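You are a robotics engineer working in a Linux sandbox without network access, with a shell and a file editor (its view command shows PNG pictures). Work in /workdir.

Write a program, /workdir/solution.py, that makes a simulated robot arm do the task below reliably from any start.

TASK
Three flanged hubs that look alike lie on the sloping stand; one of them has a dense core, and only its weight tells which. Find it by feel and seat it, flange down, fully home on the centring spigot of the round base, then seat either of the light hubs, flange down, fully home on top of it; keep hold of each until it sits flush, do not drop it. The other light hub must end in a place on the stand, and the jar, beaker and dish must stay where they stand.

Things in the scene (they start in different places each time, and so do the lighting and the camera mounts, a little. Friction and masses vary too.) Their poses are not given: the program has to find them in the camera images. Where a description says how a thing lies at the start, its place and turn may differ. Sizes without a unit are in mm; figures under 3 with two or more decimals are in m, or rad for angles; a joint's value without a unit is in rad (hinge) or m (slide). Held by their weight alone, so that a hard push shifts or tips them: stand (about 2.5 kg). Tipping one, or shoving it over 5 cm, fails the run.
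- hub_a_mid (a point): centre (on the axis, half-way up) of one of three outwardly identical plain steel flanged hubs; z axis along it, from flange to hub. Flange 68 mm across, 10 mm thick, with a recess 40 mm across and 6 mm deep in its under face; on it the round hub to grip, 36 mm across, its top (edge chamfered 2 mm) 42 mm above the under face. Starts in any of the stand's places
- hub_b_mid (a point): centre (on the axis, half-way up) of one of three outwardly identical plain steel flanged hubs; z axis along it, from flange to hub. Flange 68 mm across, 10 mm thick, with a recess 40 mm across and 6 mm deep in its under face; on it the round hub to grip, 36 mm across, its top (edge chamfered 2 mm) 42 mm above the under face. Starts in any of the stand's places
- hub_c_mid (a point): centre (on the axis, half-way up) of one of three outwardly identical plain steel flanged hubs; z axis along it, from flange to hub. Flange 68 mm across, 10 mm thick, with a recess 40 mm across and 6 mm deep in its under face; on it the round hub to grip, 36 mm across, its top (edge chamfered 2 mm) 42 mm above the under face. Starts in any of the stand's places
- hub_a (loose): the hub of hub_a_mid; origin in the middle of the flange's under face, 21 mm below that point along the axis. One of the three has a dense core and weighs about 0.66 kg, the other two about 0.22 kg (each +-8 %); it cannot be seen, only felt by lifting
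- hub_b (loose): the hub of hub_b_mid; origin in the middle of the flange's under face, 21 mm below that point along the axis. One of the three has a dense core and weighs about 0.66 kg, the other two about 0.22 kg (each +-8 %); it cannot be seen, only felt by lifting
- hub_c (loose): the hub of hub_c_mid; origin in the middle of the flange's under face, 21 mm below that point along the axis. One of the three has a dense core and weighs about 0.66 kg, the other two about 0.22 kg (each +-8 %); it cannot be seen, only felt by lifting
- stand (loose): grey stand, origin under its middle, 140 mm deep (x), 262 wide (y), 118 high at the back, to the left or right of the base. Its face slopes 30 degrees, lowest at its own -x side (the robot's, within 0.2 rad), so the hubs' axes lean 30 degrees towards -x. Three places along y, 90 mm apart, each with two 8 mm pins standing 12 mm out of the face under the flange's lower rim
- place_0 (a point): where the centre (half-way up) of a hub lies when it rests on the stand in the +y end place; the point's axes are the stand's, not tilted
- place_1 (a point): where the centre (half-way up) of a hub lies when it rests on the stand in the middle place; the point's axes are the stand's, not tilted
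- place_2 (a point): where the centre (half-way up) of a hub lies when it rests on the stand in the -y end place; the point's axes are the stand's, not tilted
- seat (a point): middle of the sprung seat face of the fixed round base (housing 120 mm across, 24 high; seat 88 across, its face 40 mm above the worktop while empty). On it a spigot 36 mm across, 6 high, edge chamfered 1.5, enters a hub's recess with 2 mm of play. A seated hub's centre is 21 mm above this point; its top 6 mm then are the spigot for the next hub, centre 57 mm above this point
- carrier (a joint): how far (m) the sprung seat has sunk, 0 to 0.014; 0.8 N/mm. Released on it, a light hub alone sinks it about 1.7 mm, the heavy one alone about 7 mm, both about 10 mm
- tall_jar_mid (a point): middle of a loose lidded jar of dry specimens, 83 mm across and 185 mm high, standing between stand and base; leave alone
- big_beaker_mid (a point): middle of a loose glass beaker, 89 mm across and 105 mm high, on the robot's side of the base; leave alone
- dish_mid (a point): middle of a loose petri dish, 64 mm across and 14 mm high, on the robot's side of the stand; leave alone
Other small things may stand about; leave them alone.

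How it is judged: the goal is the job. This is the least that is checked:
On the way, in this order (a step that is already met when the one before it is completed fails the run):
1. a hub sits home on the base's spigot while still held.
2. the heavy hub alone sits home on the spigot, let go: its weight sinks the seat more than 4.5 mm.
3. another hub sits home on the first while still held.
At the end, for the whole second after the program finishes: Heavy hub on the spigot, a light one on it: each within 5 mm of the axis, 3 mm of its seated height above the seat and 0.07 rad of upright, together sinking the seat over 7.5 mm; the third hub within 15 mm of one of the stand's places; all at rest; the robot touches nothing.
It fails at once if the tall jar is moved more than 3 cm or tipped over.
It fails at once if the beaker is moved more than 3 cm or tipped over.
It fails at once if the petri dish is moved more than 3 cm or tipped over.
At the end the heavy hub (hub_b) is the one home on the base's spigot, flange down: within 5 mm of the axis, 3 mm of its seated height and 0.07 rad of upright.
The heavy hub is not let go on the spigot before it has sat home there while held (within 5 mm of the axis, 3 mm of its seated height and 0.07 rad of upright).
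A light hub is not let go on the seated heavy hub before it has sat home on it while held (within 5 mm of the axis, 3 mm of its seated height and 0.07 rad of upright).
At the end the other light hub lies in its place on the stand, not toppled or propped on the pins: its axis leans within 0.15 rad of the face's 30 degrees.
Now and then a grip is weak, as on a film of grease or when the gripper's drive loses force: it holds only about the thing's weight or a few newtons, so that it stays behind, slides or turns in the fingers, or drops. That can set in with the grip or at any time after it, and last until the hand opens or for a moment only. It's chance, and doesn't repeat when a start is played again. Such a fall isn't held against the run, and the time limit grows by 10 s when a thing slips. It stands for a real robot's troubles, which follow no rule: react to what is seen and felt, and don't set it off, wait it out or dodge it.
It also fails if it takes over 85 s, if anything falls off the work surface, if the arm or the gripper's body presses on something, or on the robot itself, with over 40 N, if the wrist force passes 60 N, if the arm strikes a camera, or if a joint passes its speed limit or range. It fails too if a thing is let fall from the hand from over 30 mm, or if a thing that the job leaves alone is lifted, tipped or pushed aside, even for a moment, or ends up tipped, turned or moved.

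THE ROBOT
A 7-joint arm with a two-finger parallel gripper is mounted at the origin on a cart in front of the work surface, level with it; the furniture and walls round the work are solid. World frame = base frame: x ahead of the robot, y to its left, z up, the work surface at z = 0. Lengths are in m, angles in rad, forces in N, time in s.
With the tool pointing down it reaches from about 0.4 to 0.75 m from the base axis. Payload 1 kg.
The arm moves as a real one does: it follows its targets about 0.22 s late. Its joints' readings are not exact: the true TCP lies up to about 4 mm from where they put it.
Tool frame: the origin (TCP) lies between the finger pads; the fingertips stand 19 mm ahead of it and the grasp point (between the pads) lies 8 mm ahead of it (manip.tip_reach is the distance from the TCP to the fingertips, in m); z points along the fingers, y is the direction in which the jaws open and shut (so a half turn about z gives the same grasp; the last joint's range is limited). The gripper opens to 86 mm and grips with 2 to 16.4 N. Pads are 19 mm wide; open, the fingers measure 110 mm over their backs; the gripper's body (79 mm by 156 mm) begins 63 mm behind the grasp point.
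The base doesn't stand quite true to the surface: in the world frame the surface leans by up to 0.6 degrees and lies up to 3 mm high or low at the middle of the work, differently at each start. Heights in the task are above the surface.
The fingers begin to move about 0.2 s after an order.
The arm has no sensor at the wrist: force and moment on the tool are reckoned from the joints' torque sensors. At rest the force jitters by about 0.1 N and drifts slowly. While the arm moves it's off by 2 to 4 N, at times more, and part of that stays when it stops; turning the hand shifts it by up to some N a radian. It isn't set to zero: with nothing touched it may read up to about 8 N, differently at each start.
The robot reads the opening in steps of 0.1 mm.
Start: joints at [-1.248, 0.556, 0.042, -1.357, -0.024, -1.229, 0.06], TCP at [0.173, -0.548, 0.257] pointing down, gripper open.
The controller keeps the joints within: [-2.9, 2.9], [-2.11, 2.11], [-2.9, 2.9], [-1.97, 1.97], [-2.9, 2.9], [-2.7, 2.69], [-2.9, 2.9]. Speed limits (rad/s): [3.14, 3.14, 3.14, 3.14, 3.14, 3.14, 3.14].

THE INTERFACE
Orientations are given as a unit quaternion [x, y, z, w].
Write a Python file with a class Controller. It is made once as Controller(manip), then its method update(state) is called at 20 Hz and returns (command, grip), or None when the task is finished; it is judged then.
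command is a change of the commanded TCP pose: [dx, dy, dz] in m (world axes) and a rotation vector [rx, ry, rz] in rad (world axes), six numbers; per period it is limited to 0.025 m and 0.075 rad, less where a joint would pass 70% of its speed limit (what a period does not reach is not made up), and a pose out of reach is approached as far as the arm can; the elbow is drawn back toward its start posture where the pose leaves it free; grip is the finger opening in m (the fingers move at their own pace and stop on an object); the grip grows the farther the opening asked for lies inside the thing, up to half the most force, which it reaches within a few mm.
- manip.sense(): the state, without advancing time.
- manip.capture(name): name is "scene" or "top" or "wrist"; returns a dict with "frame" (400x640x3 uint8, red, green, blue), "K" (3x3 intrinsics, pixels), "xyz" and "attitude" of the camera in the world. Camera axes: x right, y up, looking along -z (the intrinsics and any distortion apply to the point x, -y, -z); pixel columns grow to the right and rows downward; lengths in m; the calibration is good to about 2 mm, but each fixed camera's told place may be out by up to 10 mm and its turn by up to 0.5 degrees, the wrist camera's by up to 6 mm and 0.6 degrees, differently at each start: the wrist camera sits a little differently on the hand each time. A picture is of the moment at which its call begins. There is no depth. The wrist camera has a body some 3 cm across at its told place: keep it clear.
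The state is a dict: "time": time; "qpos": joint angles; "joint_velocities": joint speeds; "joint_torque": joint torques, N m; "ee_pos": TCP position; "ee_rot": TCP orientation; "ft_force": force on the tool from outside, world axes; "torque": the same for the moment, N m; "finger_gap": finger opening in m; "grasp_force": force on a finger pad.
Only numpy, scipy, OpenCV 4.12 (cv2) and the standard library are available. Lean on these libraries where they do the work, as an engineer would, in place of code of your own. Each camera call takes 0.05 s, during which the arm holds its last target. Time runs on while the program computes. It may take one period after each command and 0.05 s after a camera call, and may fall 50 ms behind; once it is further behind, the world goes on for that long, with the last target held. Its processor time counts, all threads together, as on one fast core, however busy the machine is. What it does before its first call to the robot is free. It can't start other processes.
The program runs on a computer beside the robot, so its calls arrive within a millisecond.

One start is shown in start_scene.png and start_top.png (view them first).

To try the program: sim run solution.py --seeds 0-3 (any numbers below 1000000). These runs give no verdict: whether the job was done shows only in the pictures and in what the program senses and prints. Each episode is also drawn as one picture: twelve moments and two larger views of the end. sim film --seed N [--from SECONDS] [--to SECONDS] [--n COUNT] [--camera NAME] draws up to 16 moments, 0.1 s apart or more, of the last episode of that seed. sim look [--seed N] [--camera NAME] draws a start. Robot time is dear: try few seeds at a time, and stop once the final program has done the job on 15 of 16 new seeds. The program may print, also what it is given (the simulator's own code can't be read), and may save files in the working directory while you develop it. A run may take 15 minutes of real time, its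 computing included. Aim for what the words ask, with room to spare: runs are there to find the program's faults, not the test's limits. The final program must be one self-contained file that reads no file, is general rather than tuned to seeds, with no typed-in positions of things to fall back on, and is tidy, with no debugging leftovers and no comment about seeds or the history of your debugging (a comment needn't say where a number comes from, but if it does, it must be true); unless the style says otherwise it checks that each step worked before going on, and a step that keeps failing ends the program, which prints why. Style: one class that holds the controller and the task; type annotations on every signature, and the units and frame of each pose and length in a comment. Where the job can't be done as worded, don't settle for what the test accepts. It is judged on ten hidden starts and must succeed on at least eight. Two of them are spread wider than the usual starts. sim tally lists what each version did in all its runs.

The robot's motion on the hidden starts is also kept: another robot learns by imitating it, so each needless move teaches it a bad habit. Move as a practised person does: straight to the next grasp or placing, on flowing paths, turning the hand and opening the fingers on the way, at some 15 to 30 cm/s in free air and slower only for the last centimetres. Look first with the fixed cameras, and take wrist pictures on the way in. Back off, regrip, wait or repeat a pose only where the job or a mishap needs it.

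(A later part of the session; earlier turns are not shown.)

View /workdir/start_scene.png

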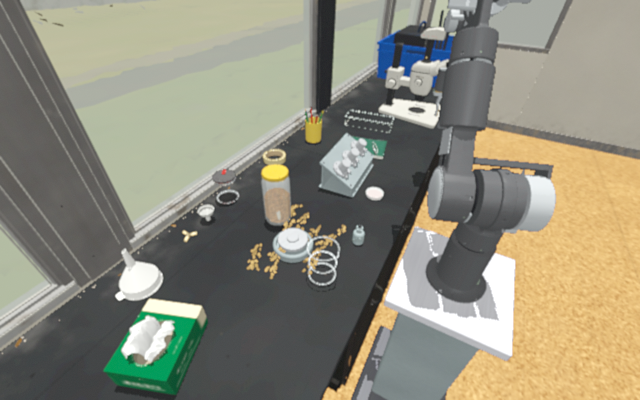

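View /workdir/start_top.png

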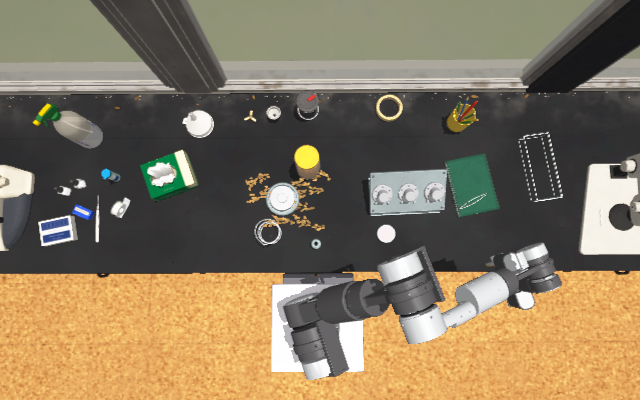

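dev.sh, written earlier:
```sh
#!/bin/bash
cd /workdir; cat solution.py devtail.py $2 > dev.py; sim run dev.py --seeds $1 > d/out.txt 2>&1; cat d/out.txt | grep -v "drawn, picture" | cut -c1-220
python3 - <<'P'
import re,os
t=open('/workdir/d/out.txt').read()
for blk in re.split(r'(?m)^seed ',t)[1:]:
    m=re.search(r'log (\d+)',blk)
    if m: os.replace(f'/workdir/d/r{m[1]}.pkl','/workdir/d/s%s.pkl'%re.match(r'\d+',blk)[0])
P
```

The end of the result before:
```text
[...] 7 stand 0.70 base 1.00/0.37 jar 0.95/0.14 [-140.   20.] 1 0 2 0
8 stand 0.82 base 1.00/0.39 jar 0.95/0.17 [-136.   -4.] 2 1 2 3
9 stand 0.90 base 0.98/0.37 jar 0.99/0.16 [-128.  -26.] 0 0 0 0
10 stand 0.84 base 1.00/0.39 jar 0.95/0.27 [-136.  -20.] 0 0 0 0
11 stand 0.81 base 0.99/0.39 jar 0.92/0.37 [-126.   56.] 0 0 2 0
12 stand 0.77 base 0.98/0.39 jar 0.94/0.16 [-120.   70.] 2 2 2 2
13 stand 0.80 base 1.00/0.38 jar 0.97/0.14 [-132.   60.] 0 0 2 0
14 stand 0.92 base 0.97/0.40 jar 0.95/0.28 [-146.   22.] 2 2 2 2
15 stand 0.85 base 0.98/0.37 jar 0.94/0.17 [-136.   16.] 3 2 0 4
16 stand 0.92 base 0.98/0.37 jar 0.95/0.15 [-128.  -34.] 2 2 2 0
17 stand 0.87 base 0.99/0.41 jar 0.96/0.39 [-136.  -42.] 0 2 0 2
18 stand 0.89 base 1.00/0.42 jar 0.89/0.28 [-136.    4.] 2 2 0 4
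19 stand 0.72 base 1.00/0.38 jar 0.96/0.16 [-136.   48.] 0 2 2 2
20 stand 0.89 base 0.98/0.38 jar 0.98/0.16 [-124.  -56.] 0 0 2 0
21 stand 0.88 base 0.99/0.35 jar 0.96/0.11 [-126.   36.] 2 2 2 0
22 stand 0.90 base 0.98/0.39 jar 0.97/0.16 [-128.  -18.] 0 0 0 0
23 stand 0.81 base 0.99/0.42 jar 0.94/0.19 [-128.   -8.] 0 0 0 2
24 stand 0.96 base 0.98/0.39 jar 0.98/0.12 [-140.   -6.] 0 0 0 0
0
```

```bash
cd /workdir && sim run solution.py --seeds 100-103
```

```text
seed 100: ran (24.59 s, 0.59 s of it while the program computed)
  peaks (forces smoothed over 0.04 s; joint_speed as a share of its limit): {'wrist_N': 7.14, 'joint_speed': 0.29}
  printed:
    7.5 s: the hub from place 0 weighs 6.8 N
    Done: the top hub sits 1.1 mm off the axis, 67 mm above the bench
seed 101: ran (20.07 s, 0.42 s of it while the program computed)
  peaks (forces smoothed over 0.04 s; joint_speed as a share of its limit): {'wrist_N': 7.9, 'joint_speed': 0.29}
  printed:
    4.7 s: the hub from place 2 weighs 6.8 N
    Done: the top hub sits 1.5 mm off the axis, 67 mm above the bench
seed 102: ran (26.25 s, 0.4 s of it while the program computed)
  peaks (forces smoothed over 0.04 s; joint_speed as a share of its limit): {'wrist_N': 14.58, 'joint_speed': 0.31}
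  printed:
    7.8 s: the hub from place 0 weighs 6.1 N
    17.4 s: the hub slips, gripping it again
    17.6 s: looking for a hub that got away
    Done: the top hub sits 1.6 mm off the axis, 67 mm above the bench
seed 103: ran (30.24 s, 0.29 s of it while the program computed)
  peaks (forces smoothed over 0.04 s; joint_speed as a share of its limit): {'wrist_N': 7.3, 'joint_speed': 0.4}
  printed:
    4.7 s: the hub from place 2 weighs 2.1 N
    8.8 s: the hub from place 1 weighs 2.5 N
    13.0 s: the hub from place 0 weighs 6.4 N
    Done: the top hub sits 2.6 mm off the axis, 68 mm above the bench
seed 100 drawn, picture: /workdir/pics/film_46_100.png
seed 101 drawn, picture: /workdir/pics/film_46_101.png
seed 102 drawn, picture: /workdir/pics/film_46_102.png
seed 103 drawn, picture: /workdir/pics/film_46_103.png
4 run
```

View /workdir/pics/film_46_100.png

View /workdir/pics/film_46_101.png

View /workdir/pics/film_46_102.png

View /workdir/pics/film_46_103.png

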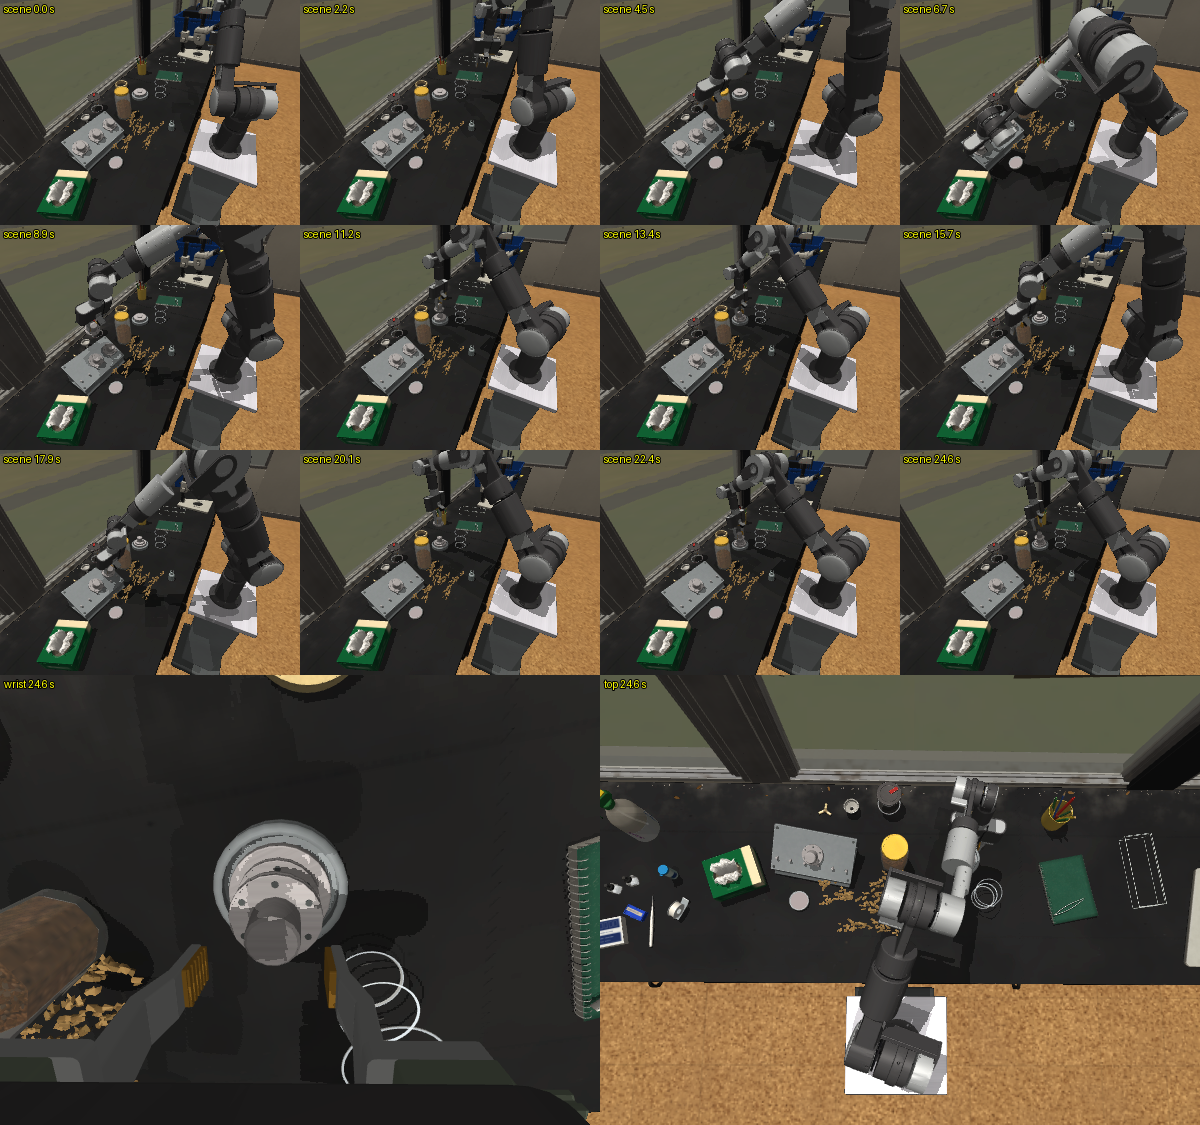

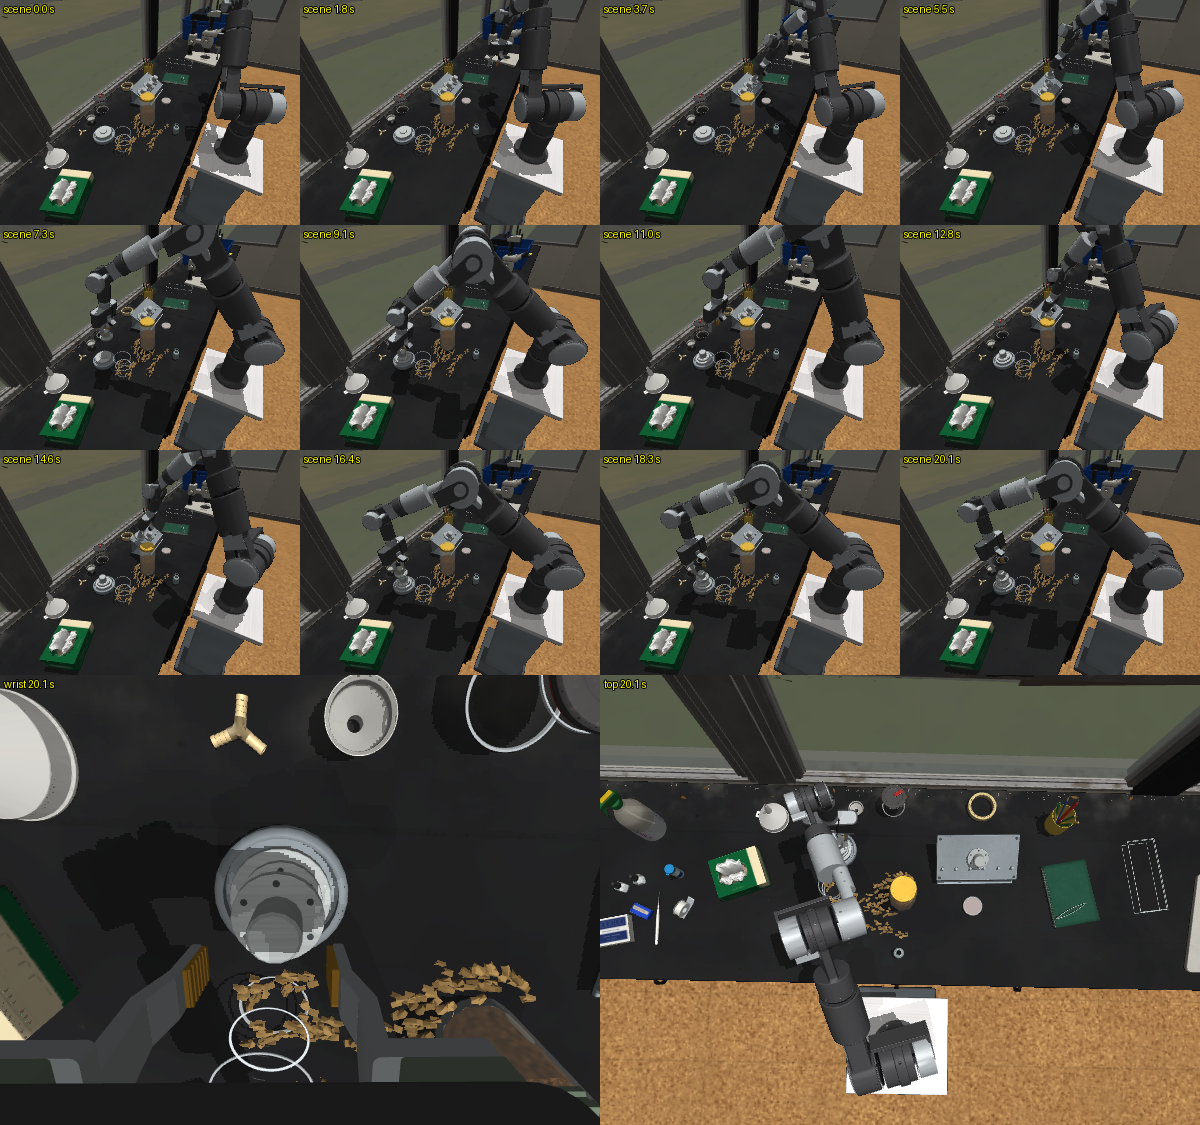

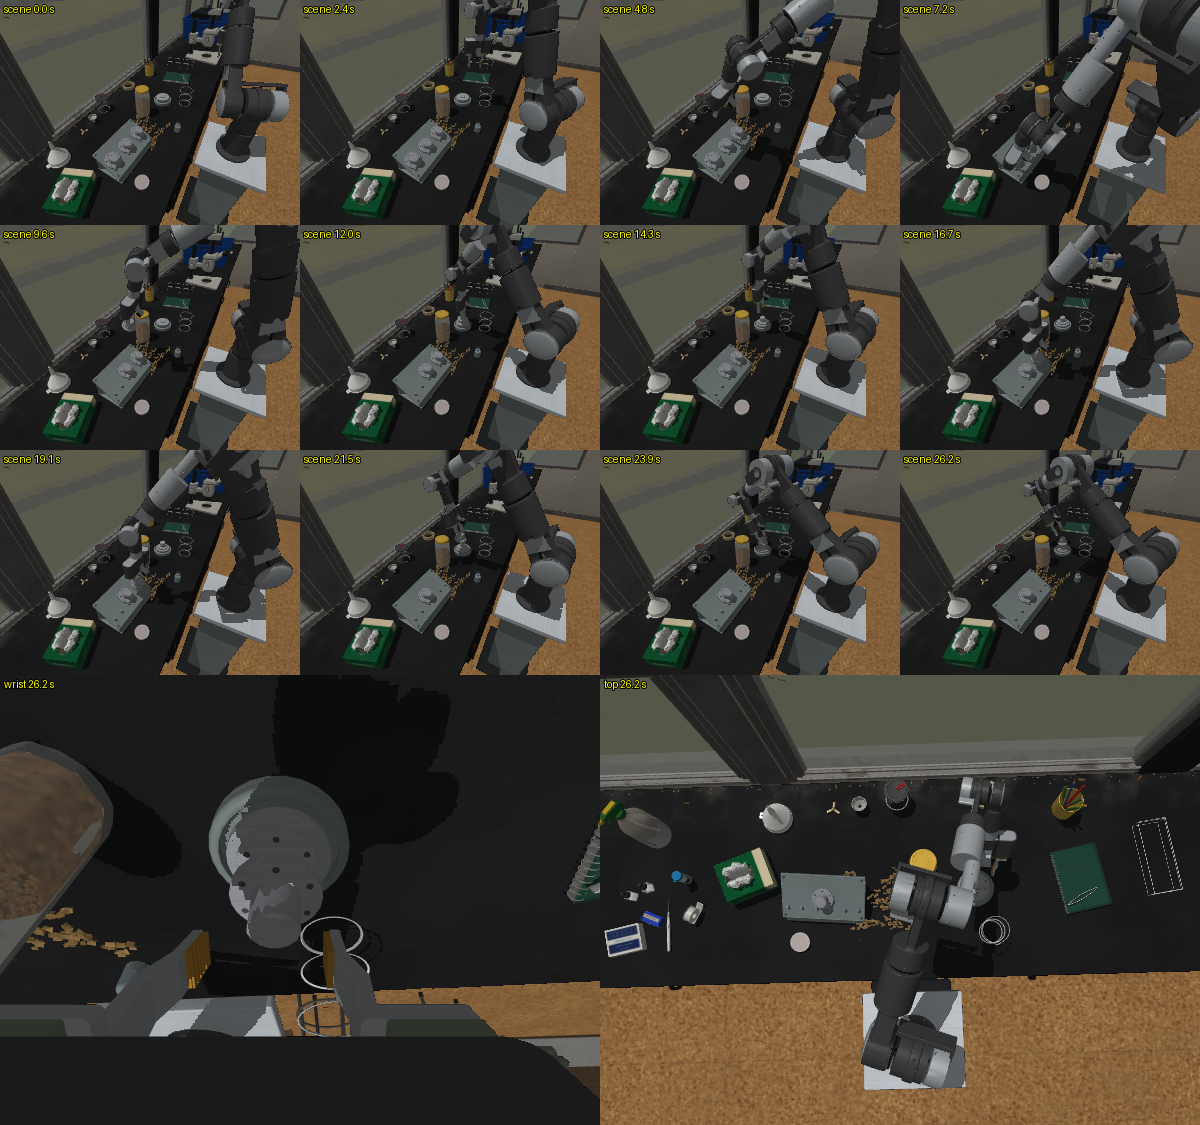

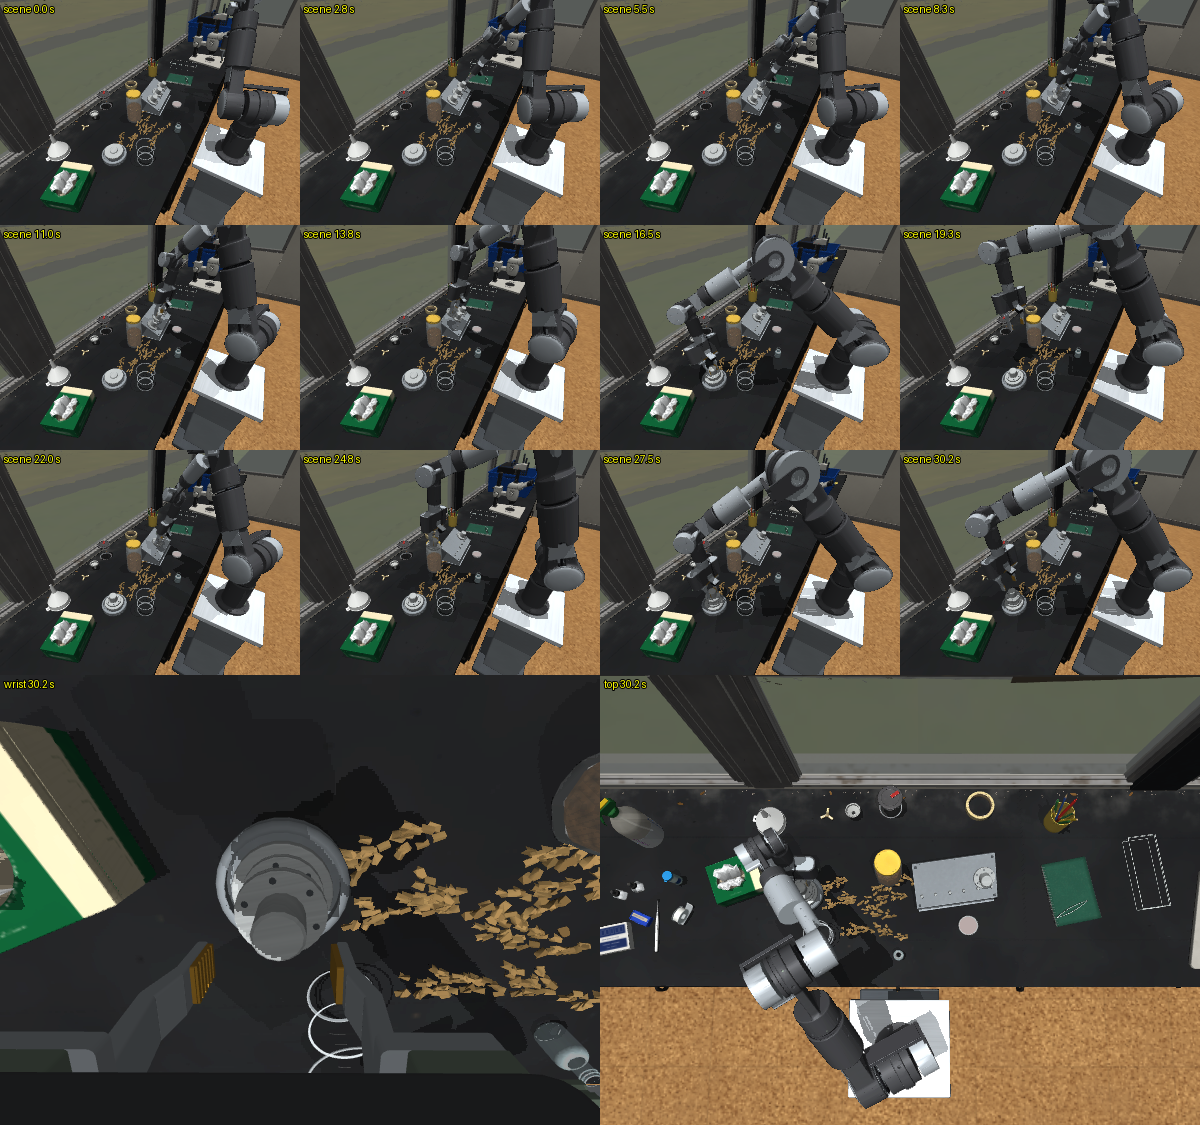

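```bash
cd /workdir && sim film --seed 102 --from 16.6 --to 19.6 --n 16 --camera wrist; sim run solution.py --seeds 104-107
```

```text
picture: /workdir/pics/part_0_102.png
seed 104: ran (22.06 s, 0.46 s of it while the program computed)
  peaks (forces smoothed over 0.04 s; joint_speed as a share of its limit): {'wrist_N': 6.35, 'joint_speed': 0.26}
  printed:
    6.8 s: the hub from place 0 weighs 6.5 N
    Done: the top hub sits 1.7 mm off the axis, 67 mm above the bench
seed 105: ran (27.41 s, 0.36 s of it while the program computed)
  peaks (forces smoothed over 0.04 s; joint_speed as a share of its limit): {'wrist_N': 8.18, 'joint_speed': 0.27}
  printed:
    7.0 s: the hub from place 0 weighs 2.5 N
    11.3 s: the hub from place 1 weighs 6.6 N
    Done: the top hub sits 2.4 mm off the axis, 67 mm above the bench
seed 106: ran (36.17 s, 1.02 s of it while the program computed)
  peaks (forces smoothed over 0.04 s; joint_speed as a share of its limit): {'wrist_N': 8.56, 'joint_speed': 0.25}
  printed:
    4.8 s: the hub from place 2 weighs 2.3 N
    9.0 s: looking for a hub that got away
    14.0 s: the hub slips, gripping it again
    16.6 s: the hub slips, gripping it again
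    19.2 s: the hub from place 1 weighs 6.3 N
    Done: the top hub sits 2.1 mm off the axis, 67 mm above the bench
seed 107: ran (22.18 s, 0.38 s of it while the program computed)
  peaks (forces smoothed over 0.04 s; joint_speed as a share of its limit): {'wrist_N': 6.66, 'joint_speed': 0.26}
  printed:
    6.2 s: the hub from place 0 weighs 6.3 N
    Done: the top hub sits 1.1 mm off the axis, 67 mm above the bench
seed 104 drawn, picture: /workdir/pics/film_50_104.png
seed 105 drawn, picture: /workdir/pics/film_50_105.png
seed 106 drawn, picture: /workdir/pics/film_50_106.png
seed 107 drawn, picture: /workdir/pics/film_50_107.png
4 run
```

View /workdir/pics/part_0_102.png

View /workdir/pics/film_50_106.png

```bash
cd /workdir && sim film --seed 106 --from 7.6 --to 19.6 --n 16 --camera wrist; python3 -c "
import cv2,numpy as np
cv2.imwrite('d/W.png',np.vstack([cv2.imread(f'pics/film_50_{k}.png')[675:] for k in (104,105,107)]))"
```

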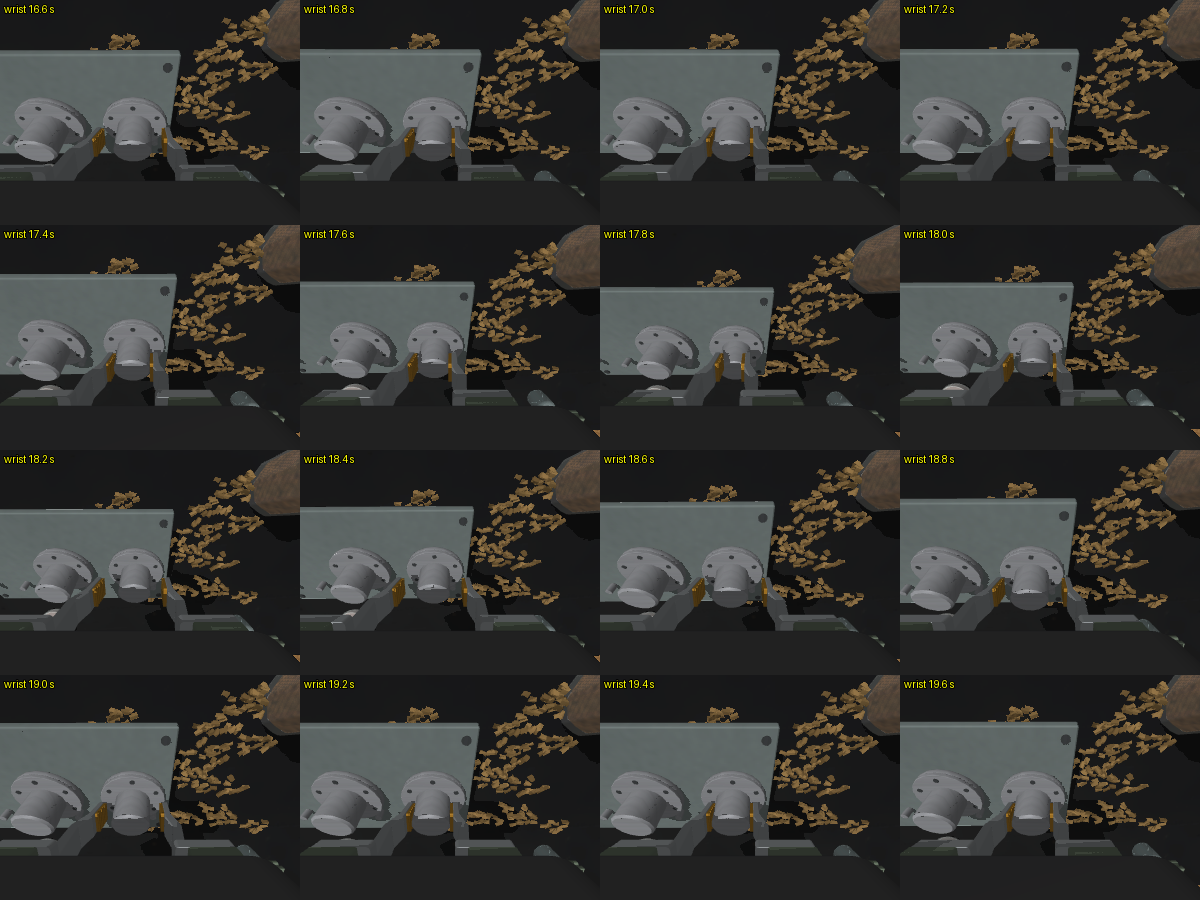

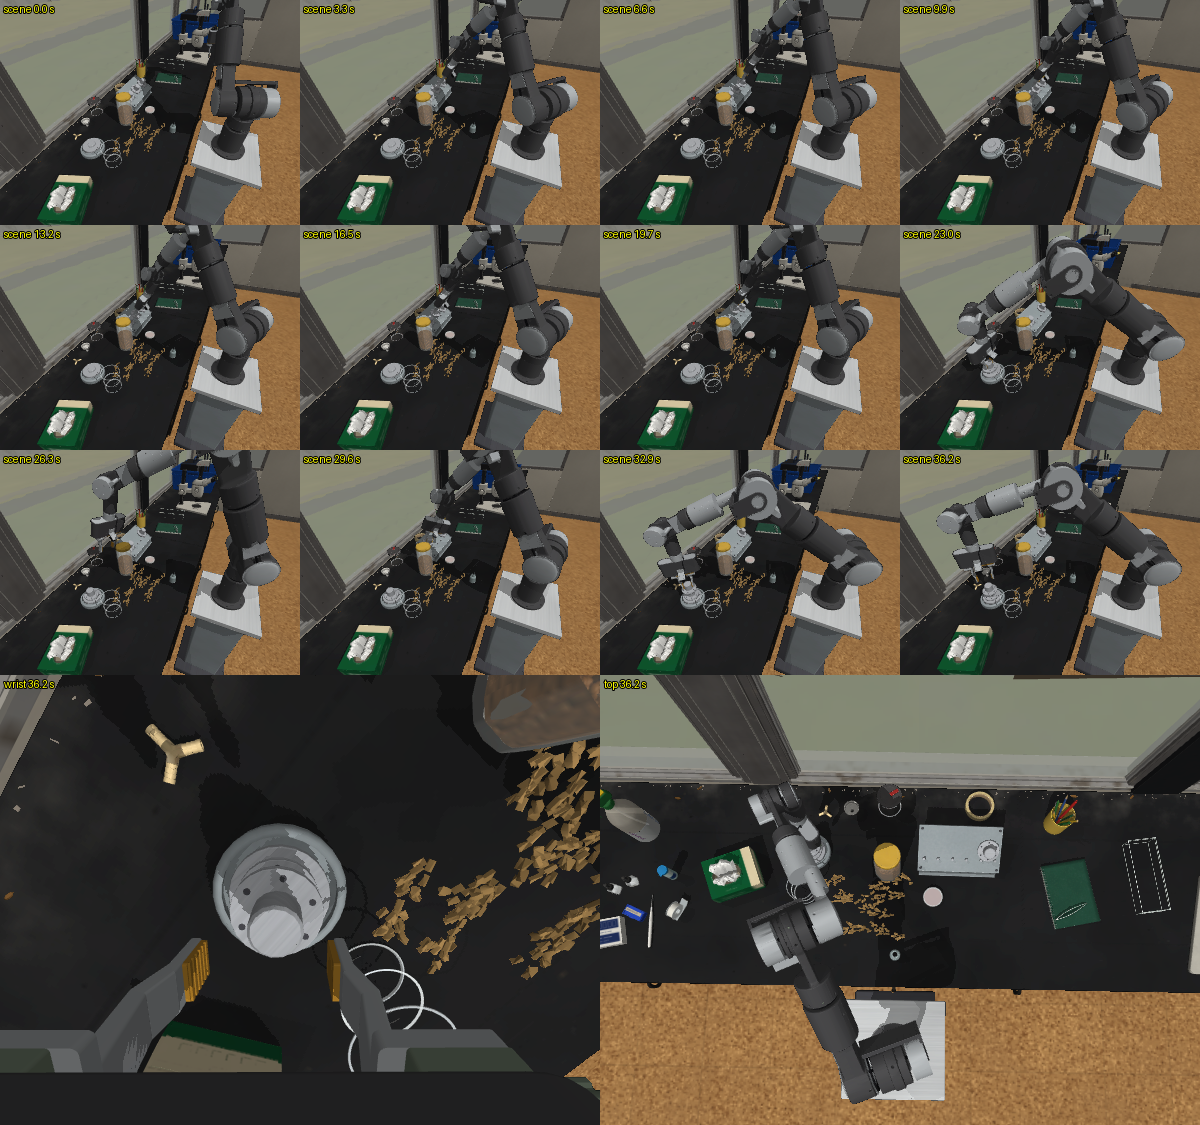

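```text
picture: /workdir/pics/part_1_106.png
```

View /workdir/pics/part_1_106.png

View /workdir/d/W.png

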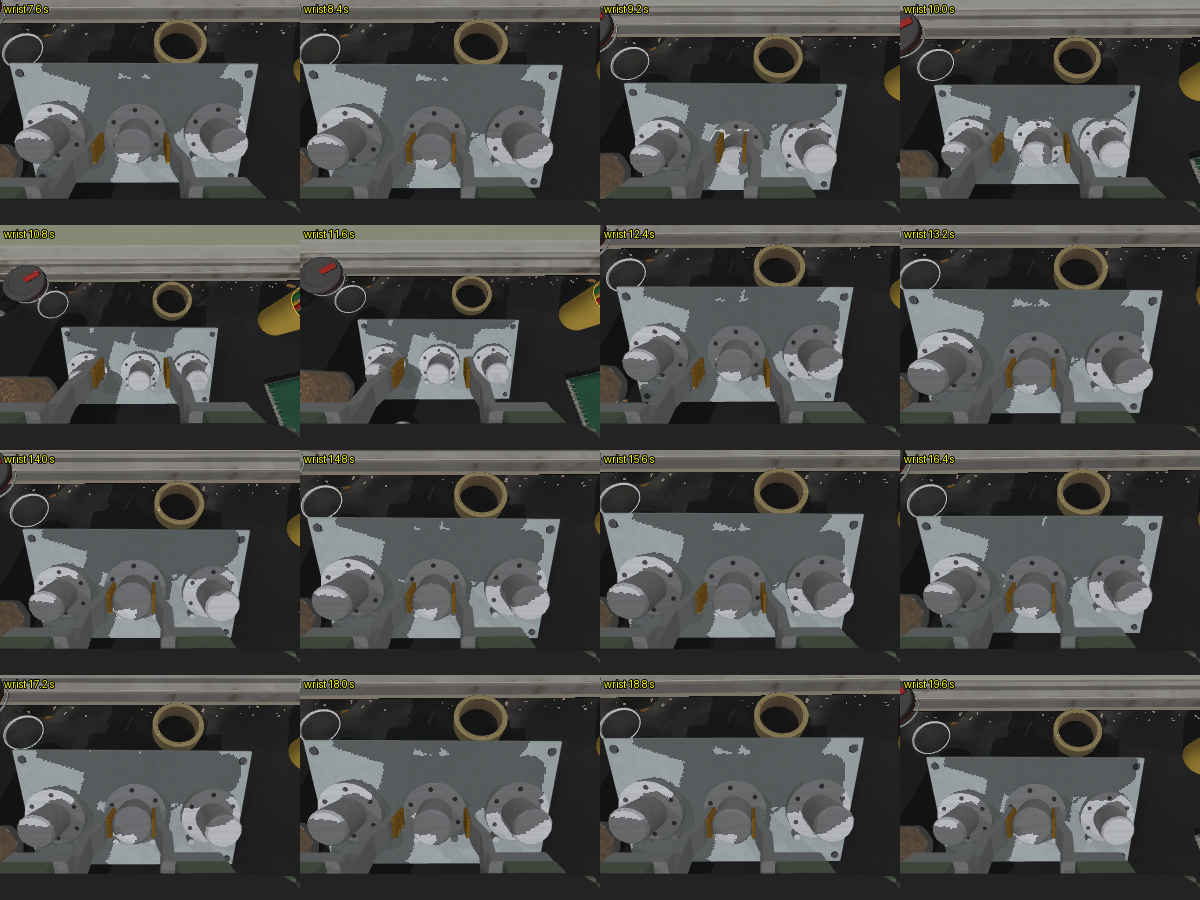

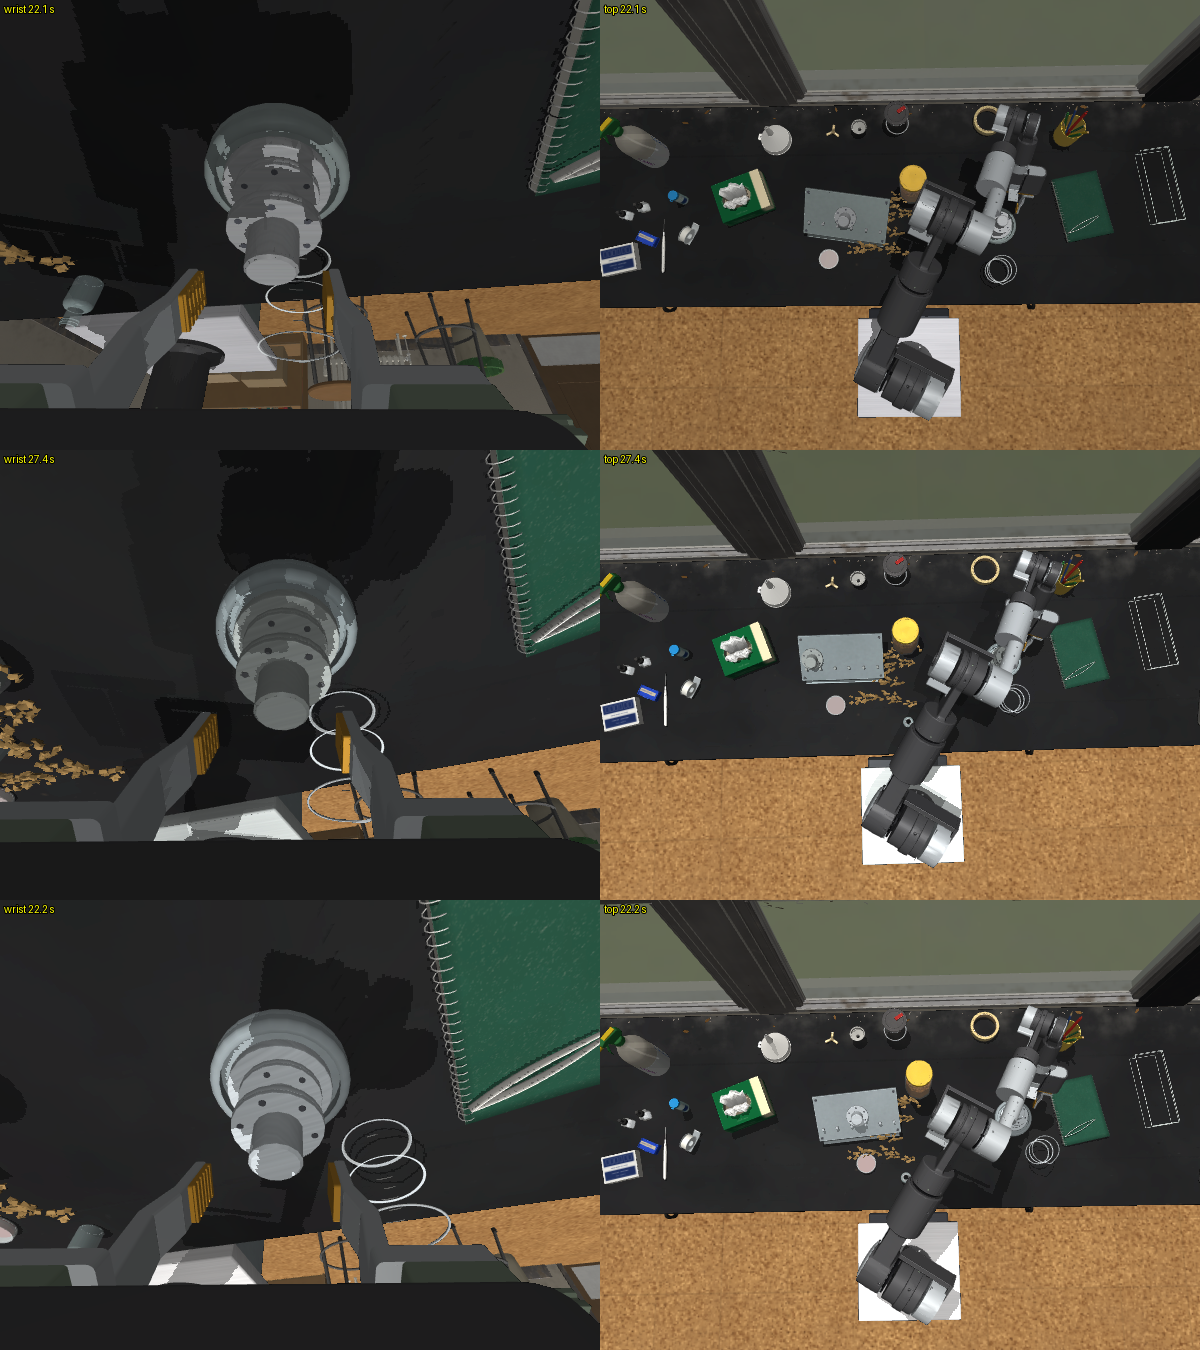

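```bash
cd /workdir && cat dev.sh devtail.py | head -70; cat > slipdbg.py <<'E'

_sl=Controller.slipped
def _slipped(self,before):
    r=_sl(self,before)
    print('  slipped? t=%.1f'%self.state['time'],r,'force %.1f'%self.state['grasp_force'],'shift',(1000*(self.held.pose-before)[:3,3]).round(1),'tilt %.3f'%np.arccos(min(1,self.held.pose[:3,2]@before[:3,2])),'ev %.1f'%self.held.evidence)
    return r
Controller.slipped=_slipped
E
./dev.sh 106-106 slipdbg.py
```

```text
#!/bin/bash
cd /workdir; cat solution.py devtail.py $2 > dev.py; sim run dev.py --seeds $1 > d/out.txt 2>&1; cat d/out.txt | grep -v "drawn, picture" | cut -c1-220
python3 - <<'P'
import re,os
t=open('/workdir/d/out.txt').read()
for blk in re.split(r'(?m)^seed ',t)[1:]:
    m=re.search(r'log (\d+)',blk)
    if m: os.replace(f'/workdir/d/r{m[1]}.pkl','/workdir/d/s%s.pkl'%re.match(r'\d+',blk)[0])
P

import pickle as _pk, time as _tm, copy as _cp, traceback as _tb, os as _os
_Base = Controller
class Controller(_Base):
    def __init__(s, m):
        super().__init__(m); s.L=[]; s.V=[]; s.TR=[]; s.key=None
    def picture(s, name):
        v=super().picture(name); s.V.append(v); v.name=name
        if s.key is None: s.key=int(v.camera[0,3]*1e6)%100000
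        return v
    def track(s, view, body, hidden_by=(), **k):
        b0=_cp.copy(body); b0.cov=body.cov.copy(); b0.pose=body.pose.copy()
        ok=super().track(view, body, hidden_by, **k)
        s.TR.append((len(s.V)-1,b0,[_cp.copy(h) for h in hidden_by],ok,body.pose.copy()))
        return ok
    def update(s, st):
        t=_tm.process_time()
        try: r=super().update(st)
        except Exception: _tb.print_exc(file=__import__('sys').stdout); r=None
        s.L.append(dict(st,ref=s.reference,exp=s.expected,trim=s.trim.copy(),op=s.opening,cpu=_tm.process_time()-t,held=None if s.held is None else s.held.pose))
        if r is None:
            for v in s.V:
                v.__dict__.pop('light',None)
                v.frame=cv2.imencode('.jpg',v.frame,[cv2.IMWRITE_JPEG_QUALITY,93,cv2.IMWRITE_JPEG_SAMPLING_FACTOR,cv2.IMWRITE_JPEG_SAMPLING_FACTOR_444])[1]
                if hasattr(v,'free'): v.free=cv2.imencode('.png',v.free)[1]
            _pk.dump(dict(L=s.L,V=s.V,TR=s.TR,jar=s.jar,base=s.base,places=s.places,mount=s.mount_fits),open(f'/workdir/d/r{s.key}.pkl','wb')); print('log',s.key)
        return r
    def release(s):
        if s.held is not None and s.base.seen>0 and np.linalg.norm(((s.tool@s.held.pose)-s.base.pose)[:2,3])<.02:
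            h=s.tool@s.held.pose;print('  seat',(1000*(h-s.base.pose)[:3,3]).round(1),h[:2,2].round(3),'inhand',(1000*s.held.pose[:3,3]).round(1),s.held.pose[:3,2].round(2),'ev %.1f %.1f'%(s.held.evidence,s.base.evidence))
        yield from super().release()
seed 106: ran (25.77 s, 0.57 s of it while the program computed)
  peaks (forces smoothed over 0.04 s; joint_speed as a share of its limit): {'wrist_N': 8.3, 'joint_speed': 0.24}
  printed:
      slipped? t=4.6 False force 8.2 shift [0.1 0.  0.7] tilt 0.001 ev 2.3
    4.6 s: the hub from place 2 weighs 2.2 N
      slipped? t=8.8 False force 8.2 shift [-3.   0.1  0.8] tilt 0.080 ev 2.9
    8.8 s: the hub from place 1 weighs 7.0 N
      seat [-0.1 -0.  34. ] [0.035 0.001] inhand [-5.2 -0.2 36.3] [ 0.12  0.01 -0.99] ev 0.1 3.2
      slipped? t=18.9 False force 8.2 shift [-0.1 -0.   0.2] tilt 0.003 ev 4.4
      seat [-1.1 -0.3 67. ] [-0.002  0.003] inhand [ 1.5 -0.4 35.2] [-0.07  0.02 -1.  ] ev 3.6 3.3
    Done: the top hub sits 0.9 mm off the axis, 67 mm above the bench
    log 88020
1 run
```

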